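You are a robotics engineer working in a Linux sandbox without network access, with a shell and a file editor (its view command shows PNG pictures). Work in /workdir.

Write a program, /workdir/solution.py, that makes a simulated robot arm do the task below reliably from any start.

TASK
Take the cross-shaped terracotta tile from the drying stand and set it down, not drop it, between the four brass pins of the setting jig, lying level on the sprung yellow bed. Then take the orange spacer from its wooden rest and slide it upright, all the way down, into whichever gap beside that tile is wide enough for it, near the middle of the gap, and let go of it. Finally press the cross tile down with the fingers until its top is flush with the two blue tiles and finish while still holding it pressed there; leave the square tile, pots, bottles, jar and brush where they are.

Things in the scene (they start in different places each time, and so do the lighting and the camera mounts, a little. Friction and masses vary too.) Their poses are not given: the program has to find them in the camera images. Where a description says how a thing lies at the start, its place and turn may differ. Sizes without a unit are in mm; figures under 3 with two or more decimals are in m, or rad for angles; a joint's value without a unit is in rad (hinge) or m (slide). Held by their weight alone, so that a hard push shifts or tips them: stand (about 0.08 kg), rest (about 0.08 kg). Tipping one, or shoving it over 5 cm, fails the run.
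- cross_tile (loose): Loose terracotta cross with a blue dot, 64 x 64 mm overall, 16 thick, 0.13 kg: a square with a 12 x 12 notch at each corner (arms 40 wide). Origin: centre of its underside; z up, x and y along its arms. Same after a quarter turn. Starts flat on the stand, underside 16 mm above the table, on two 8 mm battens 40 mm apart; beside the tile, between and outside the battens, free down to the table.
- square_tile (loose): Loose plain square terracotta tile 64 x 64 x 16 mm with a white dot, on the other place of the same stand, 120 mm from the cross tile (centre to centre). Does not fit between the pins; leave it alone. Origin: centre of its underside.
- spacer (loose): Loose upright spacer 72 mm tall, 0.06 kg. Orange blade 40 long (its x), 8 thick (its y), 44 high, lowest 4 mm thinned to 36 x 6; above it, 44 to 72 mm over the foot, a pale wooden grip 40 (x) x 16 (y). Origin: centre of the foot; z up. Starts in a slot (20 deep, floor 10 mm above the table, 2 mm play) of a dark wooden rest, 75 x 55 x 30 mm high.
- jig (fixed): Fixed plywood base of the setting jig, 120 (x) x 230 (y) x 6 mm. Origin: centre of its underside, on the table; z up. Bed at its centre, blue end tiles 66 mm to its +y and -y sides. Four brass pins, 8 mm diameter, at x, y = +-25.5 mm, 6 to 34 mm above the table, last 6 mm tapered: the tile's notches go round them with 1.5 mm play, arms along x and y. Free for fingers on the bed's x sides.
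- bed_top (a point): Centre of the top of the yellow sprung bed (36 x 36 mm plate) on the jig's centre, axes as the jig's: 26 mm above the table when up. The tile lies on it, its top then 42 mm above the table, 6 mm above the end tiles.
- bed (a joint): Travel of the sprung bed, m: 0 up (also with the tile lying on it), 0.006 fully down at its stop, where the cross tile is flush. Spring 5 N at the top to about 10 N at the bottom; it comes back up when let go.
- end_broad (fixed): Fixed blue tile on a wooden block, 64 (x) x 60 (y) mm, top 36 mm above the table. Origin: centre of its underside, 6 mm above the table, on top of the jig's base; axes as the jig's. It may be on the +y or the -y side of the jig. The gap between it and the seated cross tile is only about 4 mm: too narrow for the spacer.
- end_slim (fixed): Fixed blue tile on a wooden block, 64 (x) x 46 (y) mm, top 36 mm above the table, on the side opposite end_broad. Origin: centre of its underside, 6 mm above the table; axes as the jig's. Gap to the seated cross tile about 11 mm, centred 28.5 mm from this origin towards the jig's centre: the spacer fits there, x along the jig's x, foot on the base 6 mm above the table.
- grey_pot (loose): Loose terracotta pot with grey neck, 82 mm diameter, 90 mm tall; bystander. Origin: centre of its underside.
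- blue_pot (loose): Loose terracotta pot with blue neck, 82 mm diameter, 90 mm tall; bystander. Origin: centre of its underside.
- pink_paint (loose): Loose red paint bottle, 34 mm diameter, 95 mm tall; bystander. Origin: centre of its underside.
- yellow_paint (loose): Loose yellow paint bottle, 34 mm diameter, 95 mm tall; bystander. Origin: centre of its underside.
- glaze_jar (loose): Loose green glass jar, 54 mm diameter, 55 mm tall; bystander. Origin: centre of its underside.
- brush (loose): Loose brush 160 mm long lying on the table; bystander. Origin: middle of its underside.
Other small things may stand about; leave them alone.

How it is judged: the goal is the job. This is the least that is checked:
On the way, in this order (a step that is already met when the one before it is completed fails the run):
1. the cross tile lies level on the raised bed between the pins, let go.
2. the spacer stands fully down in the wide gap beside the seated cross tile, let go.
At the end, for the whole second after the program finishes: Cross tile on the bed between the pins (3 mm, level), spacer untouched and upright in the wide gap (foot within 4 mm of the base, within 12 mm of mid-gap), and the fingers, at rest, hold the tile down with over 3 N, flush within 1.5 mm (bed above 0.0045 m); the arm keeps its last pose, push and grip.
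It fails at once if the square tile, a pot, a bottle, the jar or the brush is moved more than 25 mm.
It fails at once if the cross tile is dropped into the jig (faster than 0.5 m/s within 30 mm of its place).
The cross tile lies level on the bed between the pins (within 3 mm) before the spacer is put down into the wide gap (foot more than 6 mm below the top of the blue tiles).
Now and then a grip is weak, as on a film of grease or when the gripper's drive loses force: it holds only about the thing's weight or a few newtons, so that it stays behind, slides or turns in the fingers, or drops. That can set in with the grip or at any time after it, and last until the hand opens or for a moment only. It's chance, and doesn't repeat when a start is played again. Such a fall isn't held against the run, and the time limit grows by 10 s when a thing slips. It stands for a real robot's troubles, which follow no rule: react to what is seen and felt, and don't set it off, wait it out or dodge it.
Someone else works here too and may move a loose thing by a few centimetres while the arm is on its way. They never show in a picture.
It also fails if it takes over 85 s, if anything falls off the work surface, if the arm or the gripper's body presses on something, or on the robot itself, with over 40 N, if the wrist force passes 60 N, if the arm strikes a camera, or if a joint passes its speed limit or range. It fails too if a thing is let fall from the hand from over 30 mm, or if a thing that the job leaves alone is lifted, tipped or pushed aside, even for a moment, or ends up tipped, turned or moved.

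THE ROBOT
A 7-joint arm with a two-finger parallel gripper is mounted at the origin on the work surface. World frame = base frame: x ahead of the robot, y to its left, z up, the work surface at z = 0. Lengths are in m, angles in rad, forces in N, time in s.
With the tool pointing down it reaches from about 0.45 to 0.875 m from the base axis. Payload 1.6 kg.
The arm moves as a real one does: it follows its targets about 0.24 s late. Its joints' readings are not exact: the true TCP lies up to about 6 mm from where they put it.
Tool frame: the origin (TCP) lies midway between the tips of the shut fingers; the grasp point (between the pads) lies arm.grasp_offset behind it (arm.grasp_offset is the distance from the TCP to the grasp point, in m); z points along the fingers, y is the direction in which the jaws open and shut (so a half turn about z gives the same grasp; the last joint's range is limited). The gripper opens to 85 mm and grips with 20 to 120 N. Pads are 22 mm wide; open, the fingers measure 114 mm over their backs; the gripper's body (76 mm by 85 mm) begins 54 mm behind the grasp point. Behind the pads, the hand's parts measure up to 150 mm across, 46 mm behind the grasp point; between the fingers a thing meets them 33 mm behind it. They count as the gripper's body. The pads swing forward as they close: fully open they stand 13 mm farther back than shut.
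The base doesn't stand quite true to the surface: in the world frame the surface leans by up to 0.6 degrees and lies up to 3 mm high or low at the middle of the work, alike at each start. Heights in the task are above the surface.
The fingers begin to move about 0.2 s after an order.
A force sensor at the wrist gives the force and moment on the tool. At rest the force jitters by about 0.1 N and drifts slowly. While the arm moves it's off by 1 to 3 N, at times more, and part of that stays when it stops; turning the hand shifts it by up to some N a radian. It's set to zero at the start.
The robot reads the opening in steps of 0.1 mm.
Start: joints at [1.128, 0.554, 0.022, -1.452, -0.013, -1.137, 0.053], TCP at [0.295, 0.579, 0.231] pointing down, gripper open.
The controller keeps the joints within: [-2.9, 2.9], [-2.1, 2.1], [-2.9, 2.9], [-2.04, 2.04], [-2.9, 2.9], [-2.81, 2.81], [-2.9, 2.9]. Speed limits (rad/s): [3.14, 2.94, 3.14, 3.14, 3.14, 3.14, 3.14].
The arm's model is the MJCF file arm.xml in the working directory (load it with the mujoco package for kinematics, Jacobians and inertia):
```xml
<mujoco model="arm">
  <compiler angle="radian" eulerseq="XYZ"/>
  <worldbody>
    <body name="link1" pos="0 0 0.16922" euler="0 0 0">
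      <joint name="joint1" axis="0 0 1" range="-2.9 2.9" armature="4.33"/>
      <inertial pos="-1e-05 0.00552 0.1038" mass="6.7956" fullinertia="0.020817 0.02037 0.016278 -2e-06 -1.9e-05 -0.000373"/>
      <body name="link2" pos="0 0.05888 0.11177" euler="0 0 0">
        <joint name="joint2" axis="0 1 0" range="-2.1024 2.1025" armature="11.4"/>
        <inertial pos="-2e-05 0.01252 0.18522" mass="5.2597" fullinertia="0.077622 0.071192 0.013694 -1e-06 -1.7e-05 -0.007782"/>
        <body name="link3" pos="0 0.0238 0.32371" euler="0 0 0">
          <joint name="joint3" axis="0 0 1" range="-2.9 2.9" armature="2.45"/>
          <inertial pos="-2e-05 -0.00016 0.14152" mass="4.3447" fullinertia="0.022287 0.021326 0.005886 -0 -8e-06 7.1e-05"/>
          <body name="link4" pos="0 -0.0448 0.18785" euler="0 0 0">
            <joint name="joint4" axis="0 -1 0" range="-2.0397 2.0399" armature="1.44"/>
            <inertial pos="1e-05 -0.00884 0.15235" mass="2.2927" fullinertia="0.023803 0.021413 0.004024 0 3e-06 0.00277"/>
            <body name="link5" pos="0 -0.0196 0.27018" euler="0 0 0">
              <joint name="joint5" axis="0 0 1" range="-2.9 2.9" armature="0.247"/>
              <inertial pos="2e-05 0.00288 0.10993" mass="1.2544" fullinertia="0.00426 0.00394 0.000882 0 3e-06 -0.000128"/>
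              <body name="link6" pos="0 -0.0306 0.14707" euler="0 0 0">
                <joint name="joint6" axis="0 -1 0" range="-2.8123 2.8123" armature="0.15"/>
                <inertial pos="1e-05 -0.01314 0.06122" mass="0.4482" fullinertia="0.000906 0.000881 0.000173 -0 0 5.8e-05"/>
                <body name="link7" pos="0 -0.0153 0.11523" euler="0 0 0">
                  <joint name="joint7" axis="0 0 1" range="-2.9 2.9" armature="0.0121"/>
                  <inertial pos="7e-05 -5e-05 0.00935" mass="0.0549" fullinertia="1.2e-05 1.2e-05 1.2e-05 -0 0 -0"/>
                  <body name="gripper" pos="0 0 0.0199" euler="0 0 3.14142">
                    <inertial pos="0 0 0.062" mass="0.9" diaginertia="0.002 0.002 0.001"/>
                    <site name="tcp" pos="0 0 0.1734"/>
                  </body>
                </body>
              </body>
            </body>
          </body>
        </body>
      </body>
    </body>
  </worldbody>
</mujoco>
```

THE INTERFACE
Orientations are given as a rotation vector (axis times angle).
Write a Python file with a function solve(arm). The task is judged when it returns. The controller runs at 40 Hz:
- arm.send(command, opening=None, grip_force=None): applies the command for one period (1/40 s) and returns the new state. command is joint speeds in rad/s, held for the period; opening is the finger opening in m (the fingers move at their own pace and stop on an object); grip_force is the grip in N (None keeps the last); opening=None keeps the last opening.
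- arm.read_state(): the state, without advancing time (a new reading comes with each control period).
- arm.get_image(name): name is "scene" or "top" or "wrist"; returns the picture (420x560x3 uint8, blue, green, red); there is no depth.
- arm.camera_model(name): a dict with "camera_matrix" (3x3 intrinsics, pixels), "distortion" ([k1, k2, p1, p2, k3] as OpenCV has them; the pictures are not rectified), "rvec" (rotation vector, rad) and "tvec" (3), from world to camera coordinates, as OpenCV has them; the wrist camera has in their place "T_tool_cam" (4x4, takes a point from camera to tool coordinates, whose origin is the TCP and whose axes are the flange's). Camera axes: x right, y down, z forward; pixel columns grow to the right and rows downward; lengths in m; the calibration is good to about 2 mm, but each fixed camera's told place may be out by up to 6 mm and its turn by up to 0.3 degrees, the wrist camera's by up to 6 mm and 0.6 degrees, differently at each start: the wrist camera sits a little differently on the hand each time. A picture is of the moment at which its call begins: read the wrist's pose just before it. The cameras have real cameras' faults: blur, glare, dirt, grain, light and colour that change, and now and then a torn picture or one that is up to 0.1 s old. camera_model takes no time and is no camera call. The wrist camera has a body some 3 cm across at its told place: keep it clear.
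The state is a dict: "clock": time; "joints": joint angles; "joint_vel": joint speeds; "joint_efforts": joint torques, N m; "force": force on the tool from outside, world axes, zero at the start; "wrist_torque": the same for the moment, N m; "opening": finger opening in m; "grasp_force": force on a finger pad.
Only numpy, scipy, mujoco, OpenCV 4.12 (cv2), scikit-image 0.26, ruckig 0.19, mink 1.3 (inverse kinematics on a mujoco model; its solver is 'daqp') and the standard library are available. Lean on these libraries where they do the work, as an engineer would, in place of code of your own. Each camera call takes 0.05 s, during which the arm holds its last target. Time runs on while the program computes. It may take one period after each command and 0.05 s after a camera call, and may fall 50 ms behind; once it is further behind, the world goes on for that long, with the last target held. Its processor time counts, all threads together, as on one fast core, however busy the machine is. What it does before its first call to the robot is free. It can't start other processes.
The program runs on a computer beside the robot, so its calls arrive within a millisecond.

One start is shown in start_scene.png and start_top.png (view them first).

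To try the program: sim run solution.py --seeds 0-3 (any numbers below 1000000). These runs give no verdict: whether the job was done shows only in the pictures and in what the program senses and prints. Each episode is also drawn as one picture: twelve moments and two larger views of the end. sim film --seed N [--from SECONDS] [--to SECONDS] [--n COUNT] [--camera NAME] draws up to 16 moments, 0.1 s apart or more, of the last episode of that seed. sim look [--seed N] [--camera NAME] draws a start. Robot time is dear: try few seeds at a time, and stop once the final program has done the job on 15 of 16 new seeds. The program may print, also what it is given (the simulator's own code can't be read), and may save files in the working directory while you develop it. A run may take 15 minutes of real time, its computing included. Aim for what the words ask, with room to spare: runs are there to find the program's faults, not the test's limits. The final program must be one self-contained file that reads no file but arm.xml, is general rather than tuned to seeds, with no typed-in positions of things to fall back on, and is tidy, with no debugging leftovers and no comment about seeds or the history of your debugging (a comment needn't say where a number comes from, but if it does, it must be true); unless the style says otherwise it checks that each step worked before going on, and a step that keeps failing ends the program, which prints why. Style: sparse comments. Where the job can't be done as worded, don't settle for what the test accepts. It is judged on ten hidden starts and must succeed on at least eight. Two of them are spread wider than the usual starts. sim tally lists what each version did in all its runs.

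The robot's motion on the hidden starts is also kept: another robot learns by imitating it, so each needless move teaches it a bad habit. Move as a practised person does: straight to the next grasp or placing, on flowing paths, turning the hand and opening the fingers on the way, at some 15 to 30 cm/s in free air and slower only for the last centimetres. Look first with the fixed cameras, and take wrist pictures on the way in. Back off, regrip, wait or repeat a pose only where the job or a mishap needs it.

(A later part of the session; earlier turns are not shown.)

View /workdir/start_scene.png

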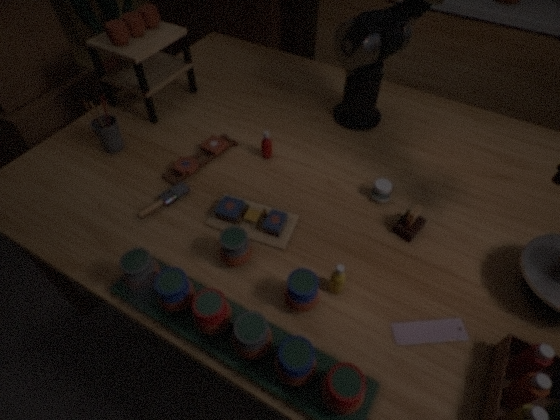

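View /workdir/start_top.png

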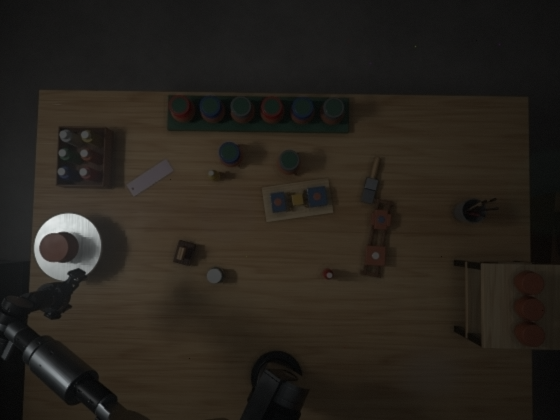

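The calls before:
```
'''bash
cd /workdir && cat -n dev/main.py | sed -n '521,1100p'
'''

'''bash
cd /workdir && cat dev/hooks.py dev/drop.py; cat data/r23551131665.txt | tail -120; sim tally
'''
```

```text
   521	        return True
   522	
   523	    def steady(self, tolerance):
   524	        return self.scatter < tolerance and self.misses < 2
   525	
   526	    def follow(self, view, screens, reach, swing):
   527	        """Refit the thing where it was; if it is not there, match it within `reach` and `swing` first."""
   528	        shape, result = self.shape, (0, self.pose)
   529	        if self.sightings:
   530	            result = fit(view, shape, self.settled, self.slack, screens)
   531	        if result[0] < .7:
   532	            steps = round(swing * (1 if self.misses < 2 else 2) / (7.5 * DEG))
   533	            turns = np.arange(-steps, steps + 1) * 7.5 * DEG
   534	            score, guess = next(matches(view, shape, self.settled, reach, turns, 2.5 * MM, screens))
   535	            log('match', shape, score, guess)
   536	            if score > GOOD_MATCH:
   537	                result = best([result, fit(view, shape, guess, self.slack, screens, (9, 6, 3, 2))])
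   538	        return self.add(*result, view.velocity)
   539	
   540	
   541	class Load(Track):
   542	    """A held thing, in the hand's frame. It can only slide along the pads or turn between them."""
   543	
   544	    def __init__(self, shape, pose):
   545	        super().__init__(shape, self.between_pads(pose), PINCHED)
   546	        self.expected, self.rises = self.pose, deque([0, 0], maxlen=3)
   547	
   548	    @staticmethod
   549	    def between_pads(pose):
   550	        return frame((pose[0, 3], 0, pose[2, 3])) @ nod(pitch(pose))
   551	
   552	    def watch(self, view, hand, screens):
   553	        def refit(pose, slack=PINCHED):
   554	            return fit(view, self.shape, hand @ pose, slack, screens)
   555	
   556	        if self.shape is TILE:
   557	            quality, pose = refit(self.expected)
   558	            if quality < .7:
   559	                slips = [frame((0, 0, z * MM)) for z in (-8, -4, 5)]
   560	                slips += [about((0, 0, .012), nod(side * 8 * DEG * (1 + self.misses % 4))) for side in (-1, 1)]
   561	                quality, pose = best([(quality, pose)] + [refit(slip @ self.expected) for slip in slips])
   562	            if quality > .7:
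   563	                self.expected = self.between_pads(inv(hand) @ pose)
   564	        elif lean(self.expected) > 20 * DEG:
   565	            quality, pose = refit(self.expected)
   566	        else:
   567	            # Seen end-on, the grip's grain mimics its edges: only the blade's colour shows a slide.
   568	            self.rises.append(spacer_rise(view, self.shape, hand @ self.expected) or 0)
   569	            if not -2 * MM < np.median(self.rises) < 5 * MM:
   570	                self.pose = self.expected = self.expected @ frame((0, 0, np.median(self.rises)))
   571	                self.rises.extend([0, 0])
   572	                self.sightings.clear()
   573	            quality, pose = refit(self.expected, HANGING)
   574	        self.add(quality, inv(hand) @ pose)
   575	
   576	
   577	# ---------------------------------------------------------------- motion
   578	
   579	class Axes:
   580	    """Jerk-limited set points for a group of coordinates."""
   581	
   582	    def __init__(self, position):
   583	        n = len(position)
   584	        self.generator = ruckig.Ruckig(n, DT)
   585	        self.input, self.output = ruckig.InputParameter(n), ruckig.OutputParameter(n)
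   586	        self.input.synchronization = ruckig.Synchronization.No
   587	        self.aim(position, np.ones(n), np.ones(n))
   588	        self.halt(position)
   589	
   590	    @property
   591	    def position(self):
   592	        return np.array(self.input.current_position)
   593	
   594	    @property
   595	    def arrived(self):
   596	        return norm(self.position - self.input.target_position) < .1 * MM
   597	
   598	    def halt(self, position):
   599	        self.input.current_position = self.input.target_position = list(position)
   600	        self.input.current_velocity = self.input.current_acceleration = [0.] * len(position)
   601	
   602	    def aim(self, target, speed, acceleration):
   603	        self.input.target_position, self.input.max_velocity = list(target), list(speed)
   604	        self.input.max_acceleration = list(acceleration)
   605	        self.input.max_jerk = [7 * a for a in acceleration]
   606	
   607	    def step(self):
   608	        self.generator.update(self.input, self.output)
   609	        self.output.pass_to_input(self.input)
   610	
   611	
   612	def wrist_angle(hand):
   613	    """Roughly the last joint's angle at a hand pose."""
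   614	    return wrap(polar(hand)[1] - heading(hand))
   615	
   616	
   617	def wrist_radius(hand):
   618	    return norm(hand[:2, 3] + .31 * hand[:2, 2])
   619	
   620	
   621	class Robot:
   622	    """Steers the hand in cylinder coordinates, so that its paths arc round the base."""
   623	
   624	    def __init__(self, arm):
   625	        self.model = mujoco.MjModel.from_xml_path('arm.xml')
   626	        self.data, self.config = mujoco.MjData(self.model), mink.Configuration(self.model)
   627	        self.tcp_task = mink.FrameTask('tcp', 'site', position_cost=1, orientation_cost=.3)
   628	        self.elbow_task = mink.PostureTask(self.model, cost=[0, 0, .02, 0, 0, 0, 0])
   629	        self.limits = [mink.ConfigurationLimit(self.model, min_distance_from_limits=.025)]
   630	        self.arm, self.state = arm, arm.read_state()
   631	        joints = self.state['joints']
   632	        self.config.update(joints)
   633	        self.hand = self.kinematics(joints)
   634	        self.across = Axes([*polar(self.hand), heading(self.hand), pitch(self.hand), joints[2]])
   635	        self.up = Axes([self.hand[2, 3]])
   636	        self.opening, self.owed, self.sag = WIDE_OPEN, 0, np.zeros(2)
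   637	        self.path = deque([self.hand] * 20, maxlen=20)
   638	        self.forces = deque([self.state['force']] * 16, maxlen=16)
   639	
   640	    def kinematics(self, joints):
   641	        self.data.qpos[:] = joints
   642	        mujoco.mj_kinematics(self.model, self.data)
   643	        tool = frame(self.data.site_xpos[0])
   644	        tool[:3, :3] = self.data.site_xmat[0].reshape(3, 3)
   645	        return tool @ FLIP
   646	
   647	    @property
   648	    def clock(self):
   649	        return self.state['clock']
   650	
   651	    @property
   652	    def set_point(self):
   653	        return self.path[-1]
   654	
   655	    @property
   656	    def velocity(self):
   657	        ahead = self.kinematics(self.state['joints'] + .01 * self.state['joint_vel'])
   658	        return (ahead - self.hand)[:3, 3] / .01
   659	
   660	    @property
   661	    def earlier_force(self):
   662	        return np.median(list(self.forces)[:8], axis=0)
   663	
   664	    def aim_across(self, hand):
   665	        now, (radius, bearing) = self.across.position, polar(hand) - self.sag
   666	        # Close to the base the elbow must swing out for the hand to get down to the table.
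   667	        swivel = min(now[4], np.clip(9 * (wrist_radius(hand) - .53), -1.3, 0))
   668	        target = np.array([radius, bearing, bearing - wrist_angle(hand), pitch(hand), swivel])
   669	        left = np.abs(target - now)
   670	        duration = np.hypot(left[0], left[1] * now[0]) / .27
   671	        durations = np.maximum(duration - np.array([0, 0, .3, .3, 0]), [.01, .01, .3, .3, .3])
   672	        speed = np.clip(left / durations, (.04, .08, .3, .2, .1), (.27, .7, 1.4, .8, .8))
   673	        self.across.aim(target, speed, (.6, .7 / now[0], 3, 2, 2))
   674	
   675	    def aim_up(self, z, speed=.22):
   676	        self.up.aim([z], [speed], [.8])
   677	
   678	    def stop_descent(self):
   679	        """Call off the way down that the lagging arm has yet to make."""
   680	        self.up.halt([self.hand[2, 3]])
   681	
   682	    def tick(self, steps=1):
   683	        for _ in range(steps + self.owed):
   684	            self.across.step()
   685	            self.up.step()
   686	            radius, bearing, yaw, tilt, swivel = self.across.position
   687	            position = (radius * np.cos(bearing), radius * np.sin(bearing), self.up.position[0])
   688	            self.path.append(frame(position, (0, 0, yaw)) @ nod(tilt))
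   689	        self.owed = 0
   690	        self.tcp_task.set_target(mink.SE3.from_matrix(self.set_point @ FLIP))
   691	        self.elbow_task.set_target(np.eye(7)[2] * swivel)
   692	        speeds = mink.solve_ik(self.config, [self.tcp_task, self.elbow_task], DT, 'daqp',
   693	                               damping=1e-6, limits=self.limits)
   694	        speeds /= max(1, np.abs(speeds).max() / 2.7)
   695	        self.config.integrate_inplace(speeds, DT)
   696	        self.state = self.arm.send(speeds, opening=self.opening, grip_force=GRIP)
   697	        self.hand = self.kinematics(self.state['joints'])
   698	        self.forces.append(self.state['force'])
   699	        then, now = self.path[0], self.set_point
   700	        if apart(then, now) < 2 * MM and abs(then[2, 3] - now[2, 3]) < 30 * MM and askew(then, now) < DEG:
   701	            error = polar(self.hand) - polar(self.path[-10])
   702	            self.sag += .1 * (np.clip(error, -2 * MM, 2 * MM) - self.sag)
   703	        trace(self)
   704	
   705	    def picture(self, name):
   706	        """A picture holds the arm's target for two periods: make one up before it and one after."""
   707	        self.tick(2)
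   708	        self.owed = 1
   709	        return self.arm.get_image(name)
   710	
   711	
   712	# ---------------------------------------------------------------- the job
   713	
   714	# Heights over the goal. The hand stays above `gate` until it is within `tolerance` sideways, then
   715	# descends at `speeds` (heights, speeds). A push met within `seat` of the goal is the thing's seat.
   716	Descent = namedtuple('Descent', 'gate tolerance speeds seat')
   717	ONTO_TILE = Descent(.021, 2.5 * MM, ((0, .02, .08), (.05, .07, .2)), 0)
   718	ONTO_SPACER = Descent(.033, 2.5 * MM, ((0, .03, .09), (.05, .08, .2)), 0)
   719	ONTO_BED = Descent(.014, .6 * MM, ((.002, .009, .02, .085), (.012, .025, .045, .2)), .004)
   720	INTO_GAP = Descent(.043, .6 * MM, ((.001, .014, .028, .04, .05, .11), (.008, .045, .04, .03, .05, .2)), .012)
   721	ONTO_BLUE = Descent(.014, 2 * MM, ((.002, .02, .085), (.01, .05, .2)), .008)
   722	FIRM_PUSH, LIGHT_PUSH = 9, 2.5
   723	
   724	
   725	class Job:
   726	    def __init__(self, arm):
   727	        self.robot = Robot(arm)
   728	        self.top, self.wrist = Camera(arm.camera_model('top')), Camera(arm.camera_model('wrist'))
   729	        self.jig = self.tile = self.socket = self.spacer = self.held = None
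   730	        self.last_look, self.last_seen, self.blocked = -1, None, []
   731	
   732	    def run(self):
   733	        self.calibrate()
   734	        self.find_things()
   735	        self.persist('seat the tile', self.seat_tile, lambda: self.search('cross tile', self.spot_tile, TILE))
   736	        self.persist('set the spacer', self.set_spacer, lambda: self.search('spacer', self.spot_spacer, LOADED_REST))
   737	        self.persist('press the tile', self.press, None)
   738	
   739	    def persist(self, what, step, search):
   740	        for _ in range(4):
   741	            try:
   742	                return step()
   743	            except Mishap as mishap:
   744	                print(f'{self.robot.clock:.1f} s, trying to {what}: {mishap}')
   745	                log('MISHAP', mishap)
   746	                if isinstance(mishap, Lost):
   747	                    search()
   748	        raise Failure(f'could not {what} in four tries')
   749	
   750	    # Looking
   751	
   752	    def calibrate(self):
   753	        for _ in range(4):
   754	            image = self.robot.picture('wrist')
   755	            quality, mount = fit_mount(self.wrist, image, self.robot.state['opening'])
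   756	            if quality > .6:
   757	                self.wrist.mount = mount
   758	                return
   759	        raise Failure('the wrist camera does not see the fingers')
   760	
   761	    def top_view(self):
   762	        return self.top.view(np.mean([self.robot.picture('top') for _ in range(2)], axis=0))
   763	
   764	    def find_things(self):
   765	        for _ in range(3):
   766	            view = self.top_view()
   767	            scores, (jig, tile, rest) = zip(*(survey(view, shape, frame((0, 0, z))) for shape, z in
   768	                                              ((JIG, 0), (TILE, 16 * MM), (LOADED_REST, 0))))
   769	            log('survey', scores, jig, tile, rest)
   770	            if min(scores) > GOOD_MATCH:
   771	                break
   772	        else:
   773	            raise Failure('the top camera does not show the jig, the cross tile and the spacer')
   774	        flat = np.array([3 * MM, 3 * MM, MM, .1 * DEG, .1 * DEG, 10 * DEG])
   775	        _, tile = best(fit(view, TILE, tile @ turn(yaw), flat, (), (2, 2, 1)) for yaw in TILE.yaws(tile, 15 * DEG))
   776	        self.jig, self.tile = Track(JIG, jig, UPRIGHT), Track(TILE, tile, LOOSE)
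   777	        self.socket = Track(LOADED_REST, rest, UPRIGHT)
   778	        self.spacer = Track(SPACER, rest @ frame((0, 0, slot_floor(LOADED_REST))), LOOSE)
   779	
   780	    def look(self):
   781	        """A wrist picture, and the things in it that may hide others."""
   782	        robot = self.robot
   783	        image = robot.picture('wrist')
   784	        keep(self, image)
   785	        self.last_look = robot.clock
   786	        view = self.wrist.view(image, robot.hand, robot.velocity)
   787	        screens = [(fingers(robot.state['opening']), robot.hand)]
   788	        if self.held:
   789	            self.held.watch(view, robot.hand, screens)
   790	            screens.append((self.held.shape, robot.hand @ self.held.pose))
   791	        return view, screens
   792	
   793	    def see_spacer(self, view, screens):
   794	        """Follow the spacer, by way of the rest or gap that it stands in, if any."""
   795	        socket = self.socket
   796	        if not socket:
   797	            self.spacer.add(*fit(view, self.spacer.shape, self.spacer.settled, LYING, screens), view.velocity)
   798	        elif socket.follow(view, screens, .06, 22.5 * DEG):
   799	            seen = socket.shape.settled(socket.sightings[0][0])
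   800	            foot = seen @ frame((0, 0, slot_floor(socket.shape)))
   801	            self.spacer.add(*fit(view, SPACER, foot, SLOTTED, screens + [(socket.shape.rival, seen)]), view.velocity)
   802	
   803	    def see_jig(self, view, screens):
   804	        """Follow the jig and the tile that lies in it."""
   805	        jig, seat = self.jig, self.tile
   806	        if jig.follow(view, screens + [(TILE, jig.pose @ seat.pose)], .02, 0):
   807	            seen = jig.sightings[0][0]
   808	            quality, pose = fit(view, TILE, seen @ seat.settled, seat.slack, screens)
< truncated lines 289-322 >
...        self.tile = Track(TILE, pose, LOOSE)
   843	        return score > SURE_MATCH[TILE] and quality > GOOD_FIT
   844	
   845	    def spot_spacer(self, place, view, screens):
   846	        def stands_in(socket, pose, reach, yaws):
   847	            score, pose = next(matches(view, socket, pose, reach, yaws, 2.5 * MM, screens))
   848	            log('search', socket, score, pose)
   849	            self.socket = Track(socket, pose, UPRIGHT)
   850	            self.spacer = Track(SPACER, pose @ frame((0, 0, slot_floor(socket))), LOOSE)
   851	            return score > SURE_MATCH[socket]
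   852	
   853	        if stands_in(LOADED_REST, place, .12, LOADED_REST.yaws(place, 10 * DEG)):
   854	            return True
   855	        score, shape, pose = find_fallen_spacer(view, place, screens)
   856	        if score > .32:
   857	            self.socket, self.spacer = None, Track(shape, pose, LYING)
   858	            return True
   859	        gap = self.jig.settled @ frame((0, GAP_MIDDLE, 0))
   860	        return apart(gap, place) < .1 and stands_in(LOADED_GAP, gap, 8 * MM, [0])
   861	
   862	    # Moving
   863	
   864	    def tick(self):
   865	        robot = self.robot
   866	        robot.tick()
   867	        if self.held and robot.state['opening'] < width(self.held.shape) - 5 * MM:
   868	            self.held, robot.opening = None, WIDE_OPEN
   869	            self.last_seen = frame(.1 * robot.velocity) @ robot.hand
   870	            raise Lost('it slipped out of the fingers')
   871	
   872	    def easiest(self, hands, jaws):
   873	        """The index of the hand pose that is in reach, clear of the jig and nearest in turn."""
   874	        now = self.robot.hand
   875	        tips = np.array(list(product((-.011, .011), (-1, 1), (tip_setback(jaws),))))
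   876	        tips = np.vstack([tips * (1, y, 1) for y in (jaws / 2, jaws / 2 + .015)])
   877	
   878	        def cost(hand):
   879	            points = apply(inv(self.jig.pose) @ hand, tips)[:, None]
   880	            fouls = (np.abs(points - JIG.centres) < JIG.halves + 2 * MM).all(2).any()
   881	            fouls |= any(apart(hand, T) < .02 and abs(hand[:3, 1] @ T[:3, 1]) > .9 for T in self.blocked)
   882	            beyond = lean(hand) > 70 * DEG or abs(wrist_angle(hand)) > 2.4 or wrist_radius(hand) < .36
   883	            turning = abs(wrist_angle(hand) - wrist_angle(now)) + abs(wrap(heading(hand) - heading(now)))
   884	            return turning + 20 * abs(hand[2, 1]) + 10 * fouls + 50 * beyond
   885	
   886	        return int(np.argmin([cost(hand) for hand in hands]))
   887	
   888	    def approach(self, goal, track, see, descent, cruise):
   889	        """Fly to `goal()` in one sweep, calling `see` on the way in; return the push that ends it, if any."""
   890	        robot, near_since, committed = self.robot, None, False
   891	        beyond = 7 * MM if descent.seat else 0
   892	        while True:
   893	            target, now = goal(), robot.set_point
   894	            distance, skew = apart(target, now), askew(target, now)
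   895	            height, left = now[2, 3] - target[2, 3], robot.hand[2, 3] - target[2, 3]
   896	            near = distance < .045 and skew < 25 * DEG
   897	            near_since = near_since or near and robot.clock
   898	            waited = robot.clock - near_since if near_since else 0
   899	            tolerance = descent.tolerance * max(1, waited - .5)
   900	            if self.held:
   901	                ready = self.held.steady(tolerance) or self.held.misses > 4
   902	            else:
   903	                ready = robot.state['opening'] > width(track.shape) + 10 * MM
   904	            lined_up = distance < tolerance + MM and skew < 1.5 * DEG and apart(target, robot.hand) < 5 * MM
   905	            committed = committed and distance < 8 * MM or ready and lined_up and track.steady(tolerance)
   906	
   907	            if committed or near and height > descent.gate - 5 * MM or now[2, 3] > cruise - .05:
   908	                robot.aim_across(target)
   909	            if committed or near and track.sightings:
   910	                z = target[2, 3] + (-beyond if committed else descent.gate + max(0, distance - 15 * MM))
   911	                robot.aim_up(z, np.interp(height, *descent.speeds) if z < now[2, 3] else .15)
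   912	            else:
   913	                robot.aim_up(cruise, .22 if now[2, 3] < cruise else .05)
   914	            if committed and robot.up.arrived and left < 4 * MM:
   915	                return None
   916	            if not committed and waited > (5 if track.sightings else 1.8):
   917	                self.last_seen = target
   918	                raise (Mishap if self.held else Lost)('the wrist camera gets no steady sight of the goal')
   919	
   920	            since_look = robot.clock - self.last_look
   921	            if apart(target, robot.hand) < .11:
   922	                if since_look > .14 and not (committed and left < 7 * MM):
   923	                    see(*self.look())
   924	            elif self.held and since_look > .35:
   925	                self.look()
   926	            self.tick()
   927	
   928	            push = robot.state['force'] - robot.earlier_force
   929	            seating = committed and descent.seat and left < 4 * MM
   930	            if near and robot.velocity[2] < .005 and push[2] > (LIGHT_PUSH if seating else FIRM_PUSH):
   931	                robot.stop_descent()
   932	                log('touch', left / MM, push)
   933	                return push
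   934	
   935	    def grasp(self, track, offsets, see, descent):
   936	        """Take a thing with the hand at one of `offsets` in its frame."""
   937	        robot, shape = self.robot, track.shape
   938	        robot.opening = min(WIDE_OPEN, width(shape) + 28 * MM)
   939	
   940	        def options():
   941	            return [twin @ offset for twin in shape.twins(track.settled) for offset in offsets]
   942	
   943	        chosen = options()[self.easiest(options(), robot.opening)]
   944	
   945	        def goal():
   946	            nonlocal chosen
   947	            chosen = max(options(), key=lambda T: (T[:3, :3] * chosen[:3, :3]).sum())
   948	            return chosen
   949	
   950	        if self.approach(goal, track, see, descent, CRUISE + .01) is not None:
   951	            if robot.hand[2, 3] > chosen[2, 3] + 6 * MM:
   952	                self.blocked.append(chosen)
   953	                self.back_off(chosen[2, 3] + descent.gate)
   954	                raise Mishap('the fingers met something on the way down')
   955	            self.back_off(robot.hand[2, 3] + 2 * MM + tip_setback(robot.opening) - tip_setback(width(shape)))
   956	        jaws, robot.opening, began = robot.opening, 0, robot.clock
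   957	        while robot.state['grasp_force'] < GRIP / 2 and robot.clock < began + .9:
   958	            self.tick()
   959	        log('gripped', robot.state['opening'], robot.state['grasp_force'])
   960	        if abs(robot.state['opening'] - width(shape)) > 4 * MM or robot.state['grasp_force'] < GRIP / 2:
   961	            robot.opening = jaws
   962	            self.back_off(chosen[2, 3] + descent.gate)
   963	            raise Mishap('the grasp did not take')
   964	        self.held = Load(shape, max(shape.twins(inv(robot.hand) @ track.settled), key=lambda T: T[1, 1]))
   965	
   966	    def back_off(self, z):
   967	        self.robot.aim_up(z, .1)
   968	        while not self.robot.up.arrived:
   969	            self.tick()
   970	
   971	    def set_down(self, spot, see, descent):
   972	        """Bring the held thing to `spot()` and let go: (whether the seat was felt, the thing's pose)."""
   973	        robot, held, nudge = self.robot, self.held, np.zeros(3)
   974	
   975	        def options():
   976	            pose = held.settled
   977	            grip = nod(-pitch(pose)) @ frame(-pose[:3, 3])
   978	            return [frame(nudge) @ spot() @ turn(a) @ grip for a in (0, np.pi)]
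   979	
   980	        side = self.easiest(options(), width(held.shape))
   981	        hanging = max(0, inv(held.pose)[2, 3] if descent is INTO_GAP else 0)
   982	        for _ in range(3):
   983	            push = self.approach(lambda: options()[side], self.jig, see, descent, CRUISE + hanging)
   984	            robot.stop_descent()
   985	            if push is None or robot.hand[2, 3] - options()[side][2, 3] < descent.seat:
   986	                break
   987	            print(f'{robot.clock:.1f} s: it caught on the way down')
   988	            self.back_off(options()[side][2, 3] + descent.gate)
   989	            if norm(push[:2]) > 1.5:
   990	                nudge[:2] += .8 * MM * push[:2] / norm(push[:2])
   991	        else:
   992	            raise Mishap('it will not go down')
   993	        log('held', held.pose, 'jig', self.jig.pose)
   994	        pose = robot.hand @ held.settled
   995	        self.held, robot.opening, began = None, width(held.shape) + 16 * MM, robot.clock
   996	        while robot.state['opening'] < width(held.shape) + 5 * MM:
   997	            self.tick()
   998	            if robot.clock > began + 2:
   999	                raise Failure('the fingers do not open')
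  1000	        self.last_seen = pose
  1001	        return push is not None, pose
  1002	
  1003	    # Steps
  1004	
  1005	    def seat_tile(self):
  1006	        jig = self.jig
  1007	        if not self.held:
  1008	            self.grasp(self.tile, [frame((0, 0, 3 * MM - tip_setback(width(TILE))))],
  1009	                       lambda view, screens: self.tile.follow(view, screens, .06, 22.5 * DEG), ONTO_TILE)
  1010	        _, pose = self.set_down(lambda: jig.settled @ frame((0, 0, BED_TOP)) @ turn(90 * DEG),
  1011	                                lambda view, screens: jig.follow(view, screens, .03, 7.5 * DEG), ONTO_BED)
  1012	        self.robot.aim_up(CRUISE + .01)
  1013	        self.tile = tile = Track(TILE, pose, LOOSE)
  1014	        while len(tile.sightings) < 2:
  1015	            if tile.misses > 3:
  1016	                raise Lost('the tile is not where it was let go')
  1017	            view, screens = self.look()
  1018	            tile.follow(view, screens, .015, 7.5 * DEG)
  1019	            self.tick()
  1020	        seat = inv(jig.settled) @ tile.pose
  1021	        log('inspect', seat)
  1022	        if norm(seat[:2, 3]) > 2.8 * MM or abs(seat[2, 3] - BED_TOP) > 3.5 * MM or lean(seat) > 4.5 * DEG:
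  1023	            raise Mishap('the tile does not lie level between the pins')
  1024	        # From here on the tile is followed in the jig's frame.
  1025	        self.tile = Track(TILE, seat, np.array([2 * MM, 2 * MM, MM, .3 * DEG, .3 * DEG, 2 * DEG]))
  1026	
  1027	    def take_spacer(self):
  1028	        spacer, see = self.spacer, self.see_spacer
  1029	        if lean(spacer.pose) < 45 * DEG:
  1030	            self.grasp(spacer, [frame((0, 0, 47 * MM))], see, ONTO_SPACER)
  1031	            return
  1032	        # A fallen spacer is laid on the broad blue tile, where there is room to take it at a slant.
  1033	        offsets = [frame((side * 5 * MM, 0, .055)) @ nod(-side * 90 * DEG) for side in (1, -1)]
  1034	        if abs(wrap(polar(spacer.pose)[1] - np.arctan2(spacer.pose[1, 2], spacer.pose[0, 2]))) < 2.2:
  1035	            offsets.pop()
  1036	        self.grasp(spacer, offsets, see, ONTO_SPACER)
  1037	        lying = frame((0, -.036, BLUE_TOP + spacer.shape.halves[-1, 0])) @ turn(-90 * DEG) @ nod(90 * DEG)
  1038	        _, pose = self.set_down(lambda: self.jig.settled @ lying, self.see_jig, ONTO_BLUE)
  1039	        self.spacer = Track(spacer.shape, pose, LYING)
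  1040	        self.back_off(pose[2, 3] + .03)
  1041	        self.grasp(self.spacer, [frame((0, 0, .054)) @ nod(-55 * DEG)], see, ONTO_SPACER)
  1042	
  1043	    def set_spacer(self):
  1044	        if not self.held:
  1045	            self.take_spacer()
  1046	        shape = self.held.shape
  1047	        self.jig = jig = Track(JIG, self.jig.pose, UPRIGHT)
  1048	
  1049	        def gap():
  1050	            y = GAP_MIDDLE + self.tile.pose[1, 3] / 2
  1051	            return jig.settled @ frame((0, y, BASE_TOP)) @ turn(0 if shape is SPACER else 90 * DEG)
  1052	
  1053	        felt, pose = self.set_down(gap, self.see_jig, INTO_GAP)
  1054	        self.robot.aim_up(jig.pose[2, 3] + .09, .15)
  1055	        rises = [spacer_rise(self.look()[0], shape, gap()) for _ in range(2)]
  1056	        seen = [abs(rise) for rise in rises if rise is not None]
  1057	        log('inspect', inv(jig.settled) @ pose, rises)
  1058	        if not (seen or felt):
  1059	            raise Lost('the spacer was neither felt nor seen to be down')
  1060	        if seen and min(seen) > (9 * MM if felt else 5.5 * MM):
  1061	            raise Lost('the spacer does not stand on the base in the middle of the gap')
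  1062	
  1063	    def press(self):
  1064	        robot = self.robot
  1065	        # A little off centre, away from the spacer, but still over the bed.
  1066	        spots = [self.jig.settled @ frame((0, -8 * MM, TILE_TOP)) @ turn(a * DEG) for a in (0, 90, 180, 270)]
  1067	        spot = spots[self.easiest(spots, 0)]
  1068	        over_spacer = spot[2, 3] + .036 + .012 * np.sin(lean(robot.hand))
  1069	        robot.aim_up(over_spacer + .012, .15)
  1070	        while robot.set_point[2, 3] < over_spacer + 2 * MM:
  1071	            self.tick()
  1072	        robot.opening = 0
  1073	        while apart(spot, robot.set_point) > 12 * MM or askew(spot, robot.set_point) > 5 * DEG:
  1074	            robot.aim_across(spot)
  1075	            self.tick()
  1076	        while True:
  1077	            robot.aim_across(spot)
  1078	            height = robot.set_point[2, 3] - spot[2, 3]
  1079	            robot.aim_up(spot[2, 3] - 8 * MM, np.interp(height, (.002, .03), (.012, .1)))
  1080	            self.tick()
  1081	            push, left = (robot.state['force'] - robot.earlier_force)[2], robot.hand[2, 3] - spot[2, 3]
  1082	            if push > (LIGHT_PUSH if left < 5 * MM else FIRM_PUSH):
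  1083	                break
  1084	            if robot.up.arrived:
  1085	                raise Mishap('the tile was not felt')
  1086	        log('touch', left / MM, push)
  1087	        if left > 5 * MM:
  1088	            robot.stop_descent()
  1089	            raise Mishap('the fingers met something above the tile')
  1090	        zero, touched = robot.earlier_force[2], robot.hand[2, 3]
  1091	        z = touched - 7.6 * MM
  1092	        for _ in range(5):
  1093	            robot.aim_up(z, .012)
  1094	            while not robot.up.arrived and robot.state['force'][2] - zero < 25:
  1095	                self.tick()
  1096	            z = robot.up.position[0]
  1097	            robot.up.halt([z])
  1098	            for _ in range(14):
  1099	                self.tick()
  1100	            force, travel = robot.state['force'][2] - zero, touched - robot.hand[2, 3]
```

```text


import pickle, time, traceback
LOG, TRACE, PICS, NOW = [], [], [], [0]
for _n in ('TILE', 'JIG', 'SPACER', 'LOADED_REST', 'SPACER_EDGEWISE', 'LOADED_GAP'):
    globals()[_n].name = _n
def _f(a):
    if isinstance(a, Shape): return a.name
    if isinstance(a, np.floating): a = float(a)
    if isinstance(a, np.ndarray) and a.shape == (4, 4):
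        a = np.r_[a[:3, 3] * 1e3, Rotation.from_matrix(a[:3, :3]).as_euler('xyz', degrees=True)]
    if isinstance(a, np.ndarray): return np.array2string(a, precision=2, suppress_small=True, max_line_width=200)
    return '%.3f' % a if isinstance(a, float) else str(a)
def log(*a): LOG.append((NOW[0], a))
def trace(r):
    NOW[0] = r.clock
    TRACE.append((r.clock, r.set_point, r.hand, r.state))
def keep(j, im):
    PICS.append(dict(t=j.robot.clock, im=im, hand=j.robot.hand, op=j.robot.state['opening'], mount=j.wrist.mount, held=j.held and j.held.pose, hs=j.held and j.held.shape.name, ss=j.spacer.shape.name, poses={k: getattr(j, k.replace('rest', 'socket')).pose if getattr(j, k.replace('rest', 'socket')) else frame((5, 5, 0)) for k in ('jig', 'tile', 'rest', 'spacer')}))
_solve = solve
def solve(arm):
    try: _solve(arm)
    except Exception: print(traceback.format_exc())
    finally:
        name = '%d' % (time.time_ns() // 1000 % 10 ** 11)
        lines = ['%6.2f ' % t + ' '.join(map(_f, a)) for t, a in LOG]
        open('/workdir/data/r%s.txt' % name, 'w').write('\n'.join(lines))
        for p in PICS: p['im'] = cv2.imencode('.jpg', p['im'], [1, 97, cv2.IMWRITE_JPEG_SAMPLING_FACTOR, cv2.IMWRITE_JPEG_SAMPLING_FACTOR_444])[1].ravel()
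        pickle.dump(dict(trace=TRACE, pics=PICS, m=arm.camera_model('wrist')), open('/workdir/data/r%s.pkl' % name, 'wb'))
        print('r' + name)
        print('\n'.join(l for l in lines if l.split()[1] not in QUIET and not (l.split()[1] == 'search' and 'SPACER' in l and float(l.split()[3]) * float(l.split()[4]) < .2)))
QUIET = ('see', 'match', 'survey', 'gripped', 'held', 'rise')

# Test harness: lets go of the load once, to exercise the recovery.
_tick = Job.tick
_D = dict(t0=None, done=False)
def _drop_tick(self):
    r = self.robot
    if self.held and not _D['done'] and (self.held.shape is TILE) == (WHAT == 'tile'):
        _D['t0'] = _D['t0'] or r.clock
        if WHEN(self, r.clock - _D['t0']):
            _D['done'] = True; log('DROP', r.hand)
            r.opening = width(self.held.shape) + .004
            for _ in range(8): r.tick()
            r.opening = 0
    _tick(self)
Job.tick = _drop_tick
 31.23 see TILE 0 [  0.04   0.85  26.67   0.     0.   -90.13]
 31.41 see SPACER_EDGEWISE 0.799 [ -55.67    0.27    3.99 -178.86   88.31 -178.97]
 31.41 match JIG 0.121 [ 524.87  -12.94   -0.01    0.      0.   -178.56]
 31.41 see JIG 0 [ 519.87  -20.44   -0.01    0.      0.   -178.56]
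 31.58 see SPACER_EDGEWISE 0.893 [ -55.66    0.27    4.08 -179.62   88.23 -179.73]
 31.58 match JIG 0.061 [ 509.87  -15.44   -0.01    0.      0.   -178.56]
 31.58 see JIG 0 [ 519.87  -20.44   -0.01    0.      0.   -178.56]
 31.76 see SPACER_EDGEWISE 0.865 [-55.29   0.01   4.72 179.58  88.27 179.4 ]
 31.76 match JIG 0.041 [ 514.87  -17.94   -0.01    0.      0.   -178.56]
 31.76 see JIG 0 [ 519.87  -20.44   -0.01    0.      0.   -178.56]
 31.93 see SPACER_EDGEWISE 0.871 [ -55.57   -0.04    4.53 -179.71   87.92 -179.91]
 31.93 match JIG 0.041 [ 517.37  -17.94   -0.01    0.      0.   -178.56]
 31.93 see JIG 0 [ 519.87  -20.44   -0.01    0.      0.   -178.56]
 32.11 see SPACER_EDGEWISE 0.855 [ -55.51   -0.01    4.46 -179.69   88.01 -179.91]
 32.11 match JIG 0.034 [ 524.87  -20.44   -0.01    0.      0.   -178.56]
 32.11 see JIG 0 [ 519.87  -20.44   -0.01    0.      0.   -178.56]
 32.28 see SPACER_EDGEWISE 0.862 [ -55.61    0.05    4.45 -179.65   87.82 -179.85]
 32.28 match JIG 0.033 [ 524.87  -17.94   -0.01    0.      0.   -178.56]
 32.28 see JIG 0 [ 519.87  -20.44   -0.01    0.      0.   -178.56]
 32.46 see SPACER_EDGEWISE 0.827 [-55.6   -0.02   4.22 179.76  88.02 179.63]
 32.46 match JIG 0.032 [ 527.37  -20.44   -0.01    0.      0.   -178.56]
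 32.46 see JIG 0 [ 519.87  -20.44   -0.01    0.      0.   -178.56]
 32.63 see SPACER_EDGEWISE 0.812 [-55.6   -0.07   4.26 179.72  87.99 179.6 ]
 32.63 match JIG 0.034 [ 527.37  -20.44   -0.01    0.      0.   -178.56]
 32.63 see JIG 0 [ 519.87  -20.44   -0.01    0.      0.   -178.56]
 32.81 see SPACER_EDGEWISE 0.813 [ -55.45    0.      4.48 -179.79   88.07 -179.91]
 32.81 match JIG 0.033 [ 527.37  -20.44   -0.01    0.      0.   -178.56]
 32.81 see JIG 0 [ 519.87  -20.44   -0.01    0.      0.   -178.56]
 32.98 see SPACER_EDGEWISE 0.793 [-55.64  -0.24   4.18 179.67  88.01 179.63]
 32.98 match JIG 0.034 [ 527.37  -20.44   -0.01    0.      0.   -178.56]
 32.98 see JIG 0 [ 519.87  -20.44   -0.01    0.      0.   -178.56]
 33.16 see SPACER_EDGEWISE 0.839 [-55.61  -0.18   4.3  179.53  87.95 179.45]
 33.16 match JIG 0.036 [ 524.87  -20.44   -0.01    0.      0.   -178.56]
 33.16 see JIG 0 [ 519.87  -20.44   -0.01    0.      0.   -178.56]
 33.33 see SPACER_EDGEWISE 0.830 [-55.62  -0.16   4.29 179.87  87.95 179.78]
 33.33 match JIG 0.036 [ 524.87  -20.44   -0.01    0.      0.   -178.56]
 33.33 see JIG 0 [ 519.87  -20.44   -0.01    0.      0.   -178.56]
 33.51 see SPACER_EDGEWISE 0.786 [-55.68  -0.23   4.14 179.21  87.97 179.16]
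 33.51 match JIG 0.035 [ 527.37  -20.44   -0.01    0.      0.   -178.56]
 33.51 see JIG 0 [ 519.87  -20.44   -0.01    0.      0.   -178.56]
 33.68 see SPACER_EDGEWISE 0.844 [-55.54  -0.07   4.4  179.99  87.98 179.85]
 33.68 match JIG 0.036 [ 527.37  -20.44   -0.01    0.      0.   -178.56]
 33.68 see JIG 0 [ 519.87  -20.44   -0.01    0.      0.   -178.56]
 33.86 see SPACER_EDGEWISE 0.825 [ -55.57   -0.11    4.37 -179.78   87.96 -179.9 ]
 33.86 match JIG 0.038 [ 524.87  -20.44   -0.01    0.      0.   -178.56]
 33.86 see JIG 0 [ 519.87  -20.44   -0.01    0.      0.   -178.56]
 34.03 see SPACER_EDGEWISE 0.825 [ -55.58   -0.12    4.3  -179.99   87.99  179.9 ]
 34.03 match JIG 0.037 [ 524.87  -20.44   -0.01    0.      0.   -178.56]
 34.03 see JIG 0 [ 519.87  -20.44   -0.01    0.      0.   -178.56]
 34.21 see SPACER_EDGEWISE 0.828 [ -55.51   -0.07    4.45 -179.92   88.    179.96]
 34.21 match JIG 0.038 [ 524.87  -20.44   -0.01    0.      0.   -178.56]
 34.21 see JIG 0 [ 519.87  -20.44   -0.01    0.      0.   -178.56]
 34.38 see SPACER_EDGEWISE 0.841 [ -55.56   -0.07    4.39 -179.81   87.96 -179.95]
 34.38 match JIG 0.038 [ 524.87  -20.44   -0.01    0.      0.   -178.56]
 34.38 see JIG 0 [ 519.87  -20.44   -0.01    0.      0.   -178.56]
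 34.56 see SPACER_EDGEWISE 0.844 [-55.55  -0.07   4.38 179.62  87.98 179.49]
 34.56 match JIG 0.039 [ 524.87  -20.44   -0.01    0.      0.   -178.56]
 34.56 see JIG 0 [ 519.87  -20.44   -0.01    0.      0.   -178.56]
 34.73 see SPACER_EDGEWISE 0.813 [-55.63  -0.21   4.26 179.72  87.96 179.66]
 34.73 match JIG 0.038 [ 524.87  -20.44   -0.01    0.      0.   -178.56]
 34.73 see JIG 0 [ 519.87  -20.44   -0.01    0.      0.   -178.56]
 34.91 see SPACER_EDGEWISE 0.806 [-55.67  -0.18   4.16 179.56  87.96 179.47]
 34.91 match JIG 0.036 [ 524.87  -20.44   -0.01    0.      0.   -178.56]
 34.91 see JIG 0 [ 519.87  -20.44   -0.01    0.      0.   -178.56]
 35.08 see SPACER_EDGEWISE 0.844 [-55.57  -0.07   4.34 179.81  87.97 179.66]
 35.08 match JIG 0.033 [ 527.37  -20.44   -0.01    0.      0.   -178.56]
 35.08 see JIG 0 [ 519.87  -20.44   -0.01    0.      0.   -178.56]
 35.26 see SPACER_EDGEWISE 0.841 [-55.59  -0.13   4.31 179.64  87.97 179.53]
 35.26 match JIG 0.035 [ 527.37  -20.44   -0.01    0.      0.   -178.56]
 35.26 see JIG 0 [ 519.87  -20.44   -0.01    0.      0.   -178.56]
 35.43 see SPACER_EDGEWISE 0.841 [-55.55  -0.1    4.31 179.58  88.02 179.46]
 35.43 match JIG 0.035 [ 527.37  -20.44   -0.01    0.      0.   -178.56]
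 35.43 see JIG 0 [ 519.87  -20.44   -0.01    0.      0.   -178.56]
 35.61 see SPACER_EDGEWISE 0.839 [ -55.46   -0.      4.48 -179.82   88.01 -179.98]
 35.61 match JIG 0.034 [ 527.37  -20.44   -0.01    0.      0.   -178.56]
 35.61 see JIG 0 [ 519.87  -20.44   -0.01    0.      0.   -178.56]
 35.78 see SPACER_EDGEWISE 0.841 [-55.58  -0.12   4.28 179.6   88.   179.48]
 35.78 match JIG 0.035 [ 527.37  -20.44   -0.01    0.      0.   -178.56]
 35.78 see JIG 0 [ 519.87  -20.44   -0.01    0.      0.   -178.56]
 35.96 see SPACER_EDGEWISE 0.841 [-55.62  -0.12   4.23 179.72  87.98 179.61]
 35.96 match JIG 0.035 [ 527.37  -20.44   -0.01    0.      0.   -178.56]
 35.96 see JIG 0 [ 519.87  -20.44   -0.01    0.      0.   -178.56]
 36.13 see SPACER_EDGEWISE 0.840 [-55.6   -0.14   4.31 179.67  87.96 179.57]
 36.13 match JIG 0.034 [ 527.37  -20.44   -0.01    0.      0.   -178.56]
 36.13 see JIG 0 [ 519.87  -20.44   -0.01    0.      0.   -178.56]
 36.31 see SPACER_EDGEWISE 0.844 [-55.59  -0.13   4.25 179.55  88.01 179.43]
 36.31 match JIG 0.036 [ 524.87  -20.44   -0.01    0.      0.   -178.56]
 36.31 see JIG 0 [ 519.87  -20.44   -0.01    0.      0.   -178.56]
 36.38 MISHAP the wrist camera gets no steady sight of the goal
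 36.48 see SPACER_EDGEWISE 0.840 [-55.49  -0.06   4.45 179.71  88.01 179.58]
 36.48 match JIG 0.037 [ 524.87  -20.44   -0.01    0.      0.   -178.56]
 36.48 see JIG 0 [ 519.88  -20.55   -0.01    0.17    0.01 -178.56]
 36.66 see SPACER_EDGEWISE 0.829 [-55.6   -0.13   4.21 179.25  88.04 179.14]
 36.66 match JIG 0.037 [ 524.87  -20.44   -0.01    0.      0.   -178.56]
 36.66 see JIG 0 [ 519.88  -20.55   -0.01    0.17    0.01 -178.56]
 36.83 see SPACER_EDGEWISE 0.881 [-55.5    0.03   4.73 179.98  87.8  179.75]
 36.83 match JIG 0.033 [ 517.37  -20.44   -0.01    0.      0.   -178.56]
 36.83 see JIG 0 [ 519.88  -20.55   -0.01    0.17    0.01 -178.56]
 37.01 see SPACER_EDGEWISE 0.887 [ -55.03    0.09    4.92 -179.75   88.35 -179.9 ]
 37.01 match JIG 0.049 [ 517.37  -17.94   -0.01    0.      0.   -178.56]
 37.01 see JIG 0 [ 519.88  -20.55   -0.01    0.17    0.01 -178.56]
 37.18 see SPACER_EDGEWISE 0.878 [ -55.15    0.07    4.96 -179.55   88.13 -179.72]
 37.18 match JIG 0.037 [ 517.37  -15.44   -0.01    0.      0.   -178.56]
 37.18 see JIG 0 [ 519.88  -20.55   -0.01    0.17    0.01 -178.56]
 37.36 see SPACER_EDGEWISE 0.853 [-55.     0.08   5.01 179.01  88.33 178.88]
 37.36 match JIG 0.038 [ 514.87  -17.94   -0.01    0.      0.   -178.56]
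 37.36 see JIG 0 [ 519.88  -20.55   -0.01    0.17    0.01 -178.56]
 37.53 see SPACER_EDGEWISE 0.853 [-55.01   0.1    5.03 179.03  88.33 178.92]
 37.53 match JIG 0.032 [ 514.87  -17.94   -0.01    0.      0.   -178.56]
 37.53 see JIG 0 [ 519.88  -20.55   -0.01    0.17    0.01 -178.56]
 37.71 see SPACER_EDGEWISE 0.820 [-54.97   0.09   5.06 179.22  88.35 179.12]
 37.71 match JIG 0.032 [ 537.37  -17.94   -0.01    0.      0.   -178.56]
 37.71 see JIG 0 [ 519.88  -20.55   -0.01    0.17    0.01 -178.56]
 37.88 see SPACER_EDGEWISE 0.818 [-54.99   0.09   5.06 178.8   88.32 178.7 ]
 37.88 match JIG 0.032 [ 537.37  -17.94   -0.01    0.      0.   -178.56]
 37.88 see JIG 0 [ 519.88  -20.55   -0.01    0.17    0.01 -178.56]
 38.06 see SPACER_EDGEWISE 0.828 [-55.02   0.08   5.04 178.8   88.29 178.69]
 38.06 match JIG 0.031 [ 514.87  -17.94   -0.01    0.      0.   -178.56]
 38.06 see JIG 0 [ 519.88  -20.55   -0.01    0.17    0.01 -178.56]
 38.18 MISHAP the wrist camera gets no steady sight of the goalversion 1, dev/cap.py: 14 runs, on seeds 0-13; peak wrist force 0 N, highest fall 0 mm, largest shift of a thing to be left alone 0 mm
version 2, dev/explore.py: 2 runs, on seeds 0-1; peak wrist force 30 N, highest fall 0 mm, largest shift of a thing to be left alone 0 mm
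version 3, dev/run.py: 2 runs, on seeds 0-1; peak wrist force 30 N, highest fall 2 mm, largest shift of a thing to be left alone 0 mm
version 4, dev/run.py: 8 runs, on seeds 0-7; peak wrist force 22 N, highest fall 14 mm, largest shift of a thing to be left alone 0 mm
version 5, dev/run.py: 4 runs, on seeds 4,6,8-9; peak wrist force 24 N, highest fall 0 mm, largest shift of a thing to be left alone 0 mm
version 6, dev/run.py: 8 runs, on seeds 10-17; peak wrist force 23 N, highest fall 0 mm, largest shift of a thing to be left alone 0 mm
version 7, dev/rund.py: 2 runs, on seeds 20-21; peak wrist force 16 N, highest fall 79 mm, largest shift of a thing to be left alone 0 mm
version 8, dev/rund.py: 2 runs, on seeds 20-21; peak wrist force 20 N, highest fall 80 mm, largest shift of a thing to be left alone 0 mm
version 9, dev/rund.py: 2 runs, on seeds 20-21; peak wrist force 61 N, highest fall 79 mm, largest shift of a thing to be left alone 0 mm
The program as it stands hasn't run.
```

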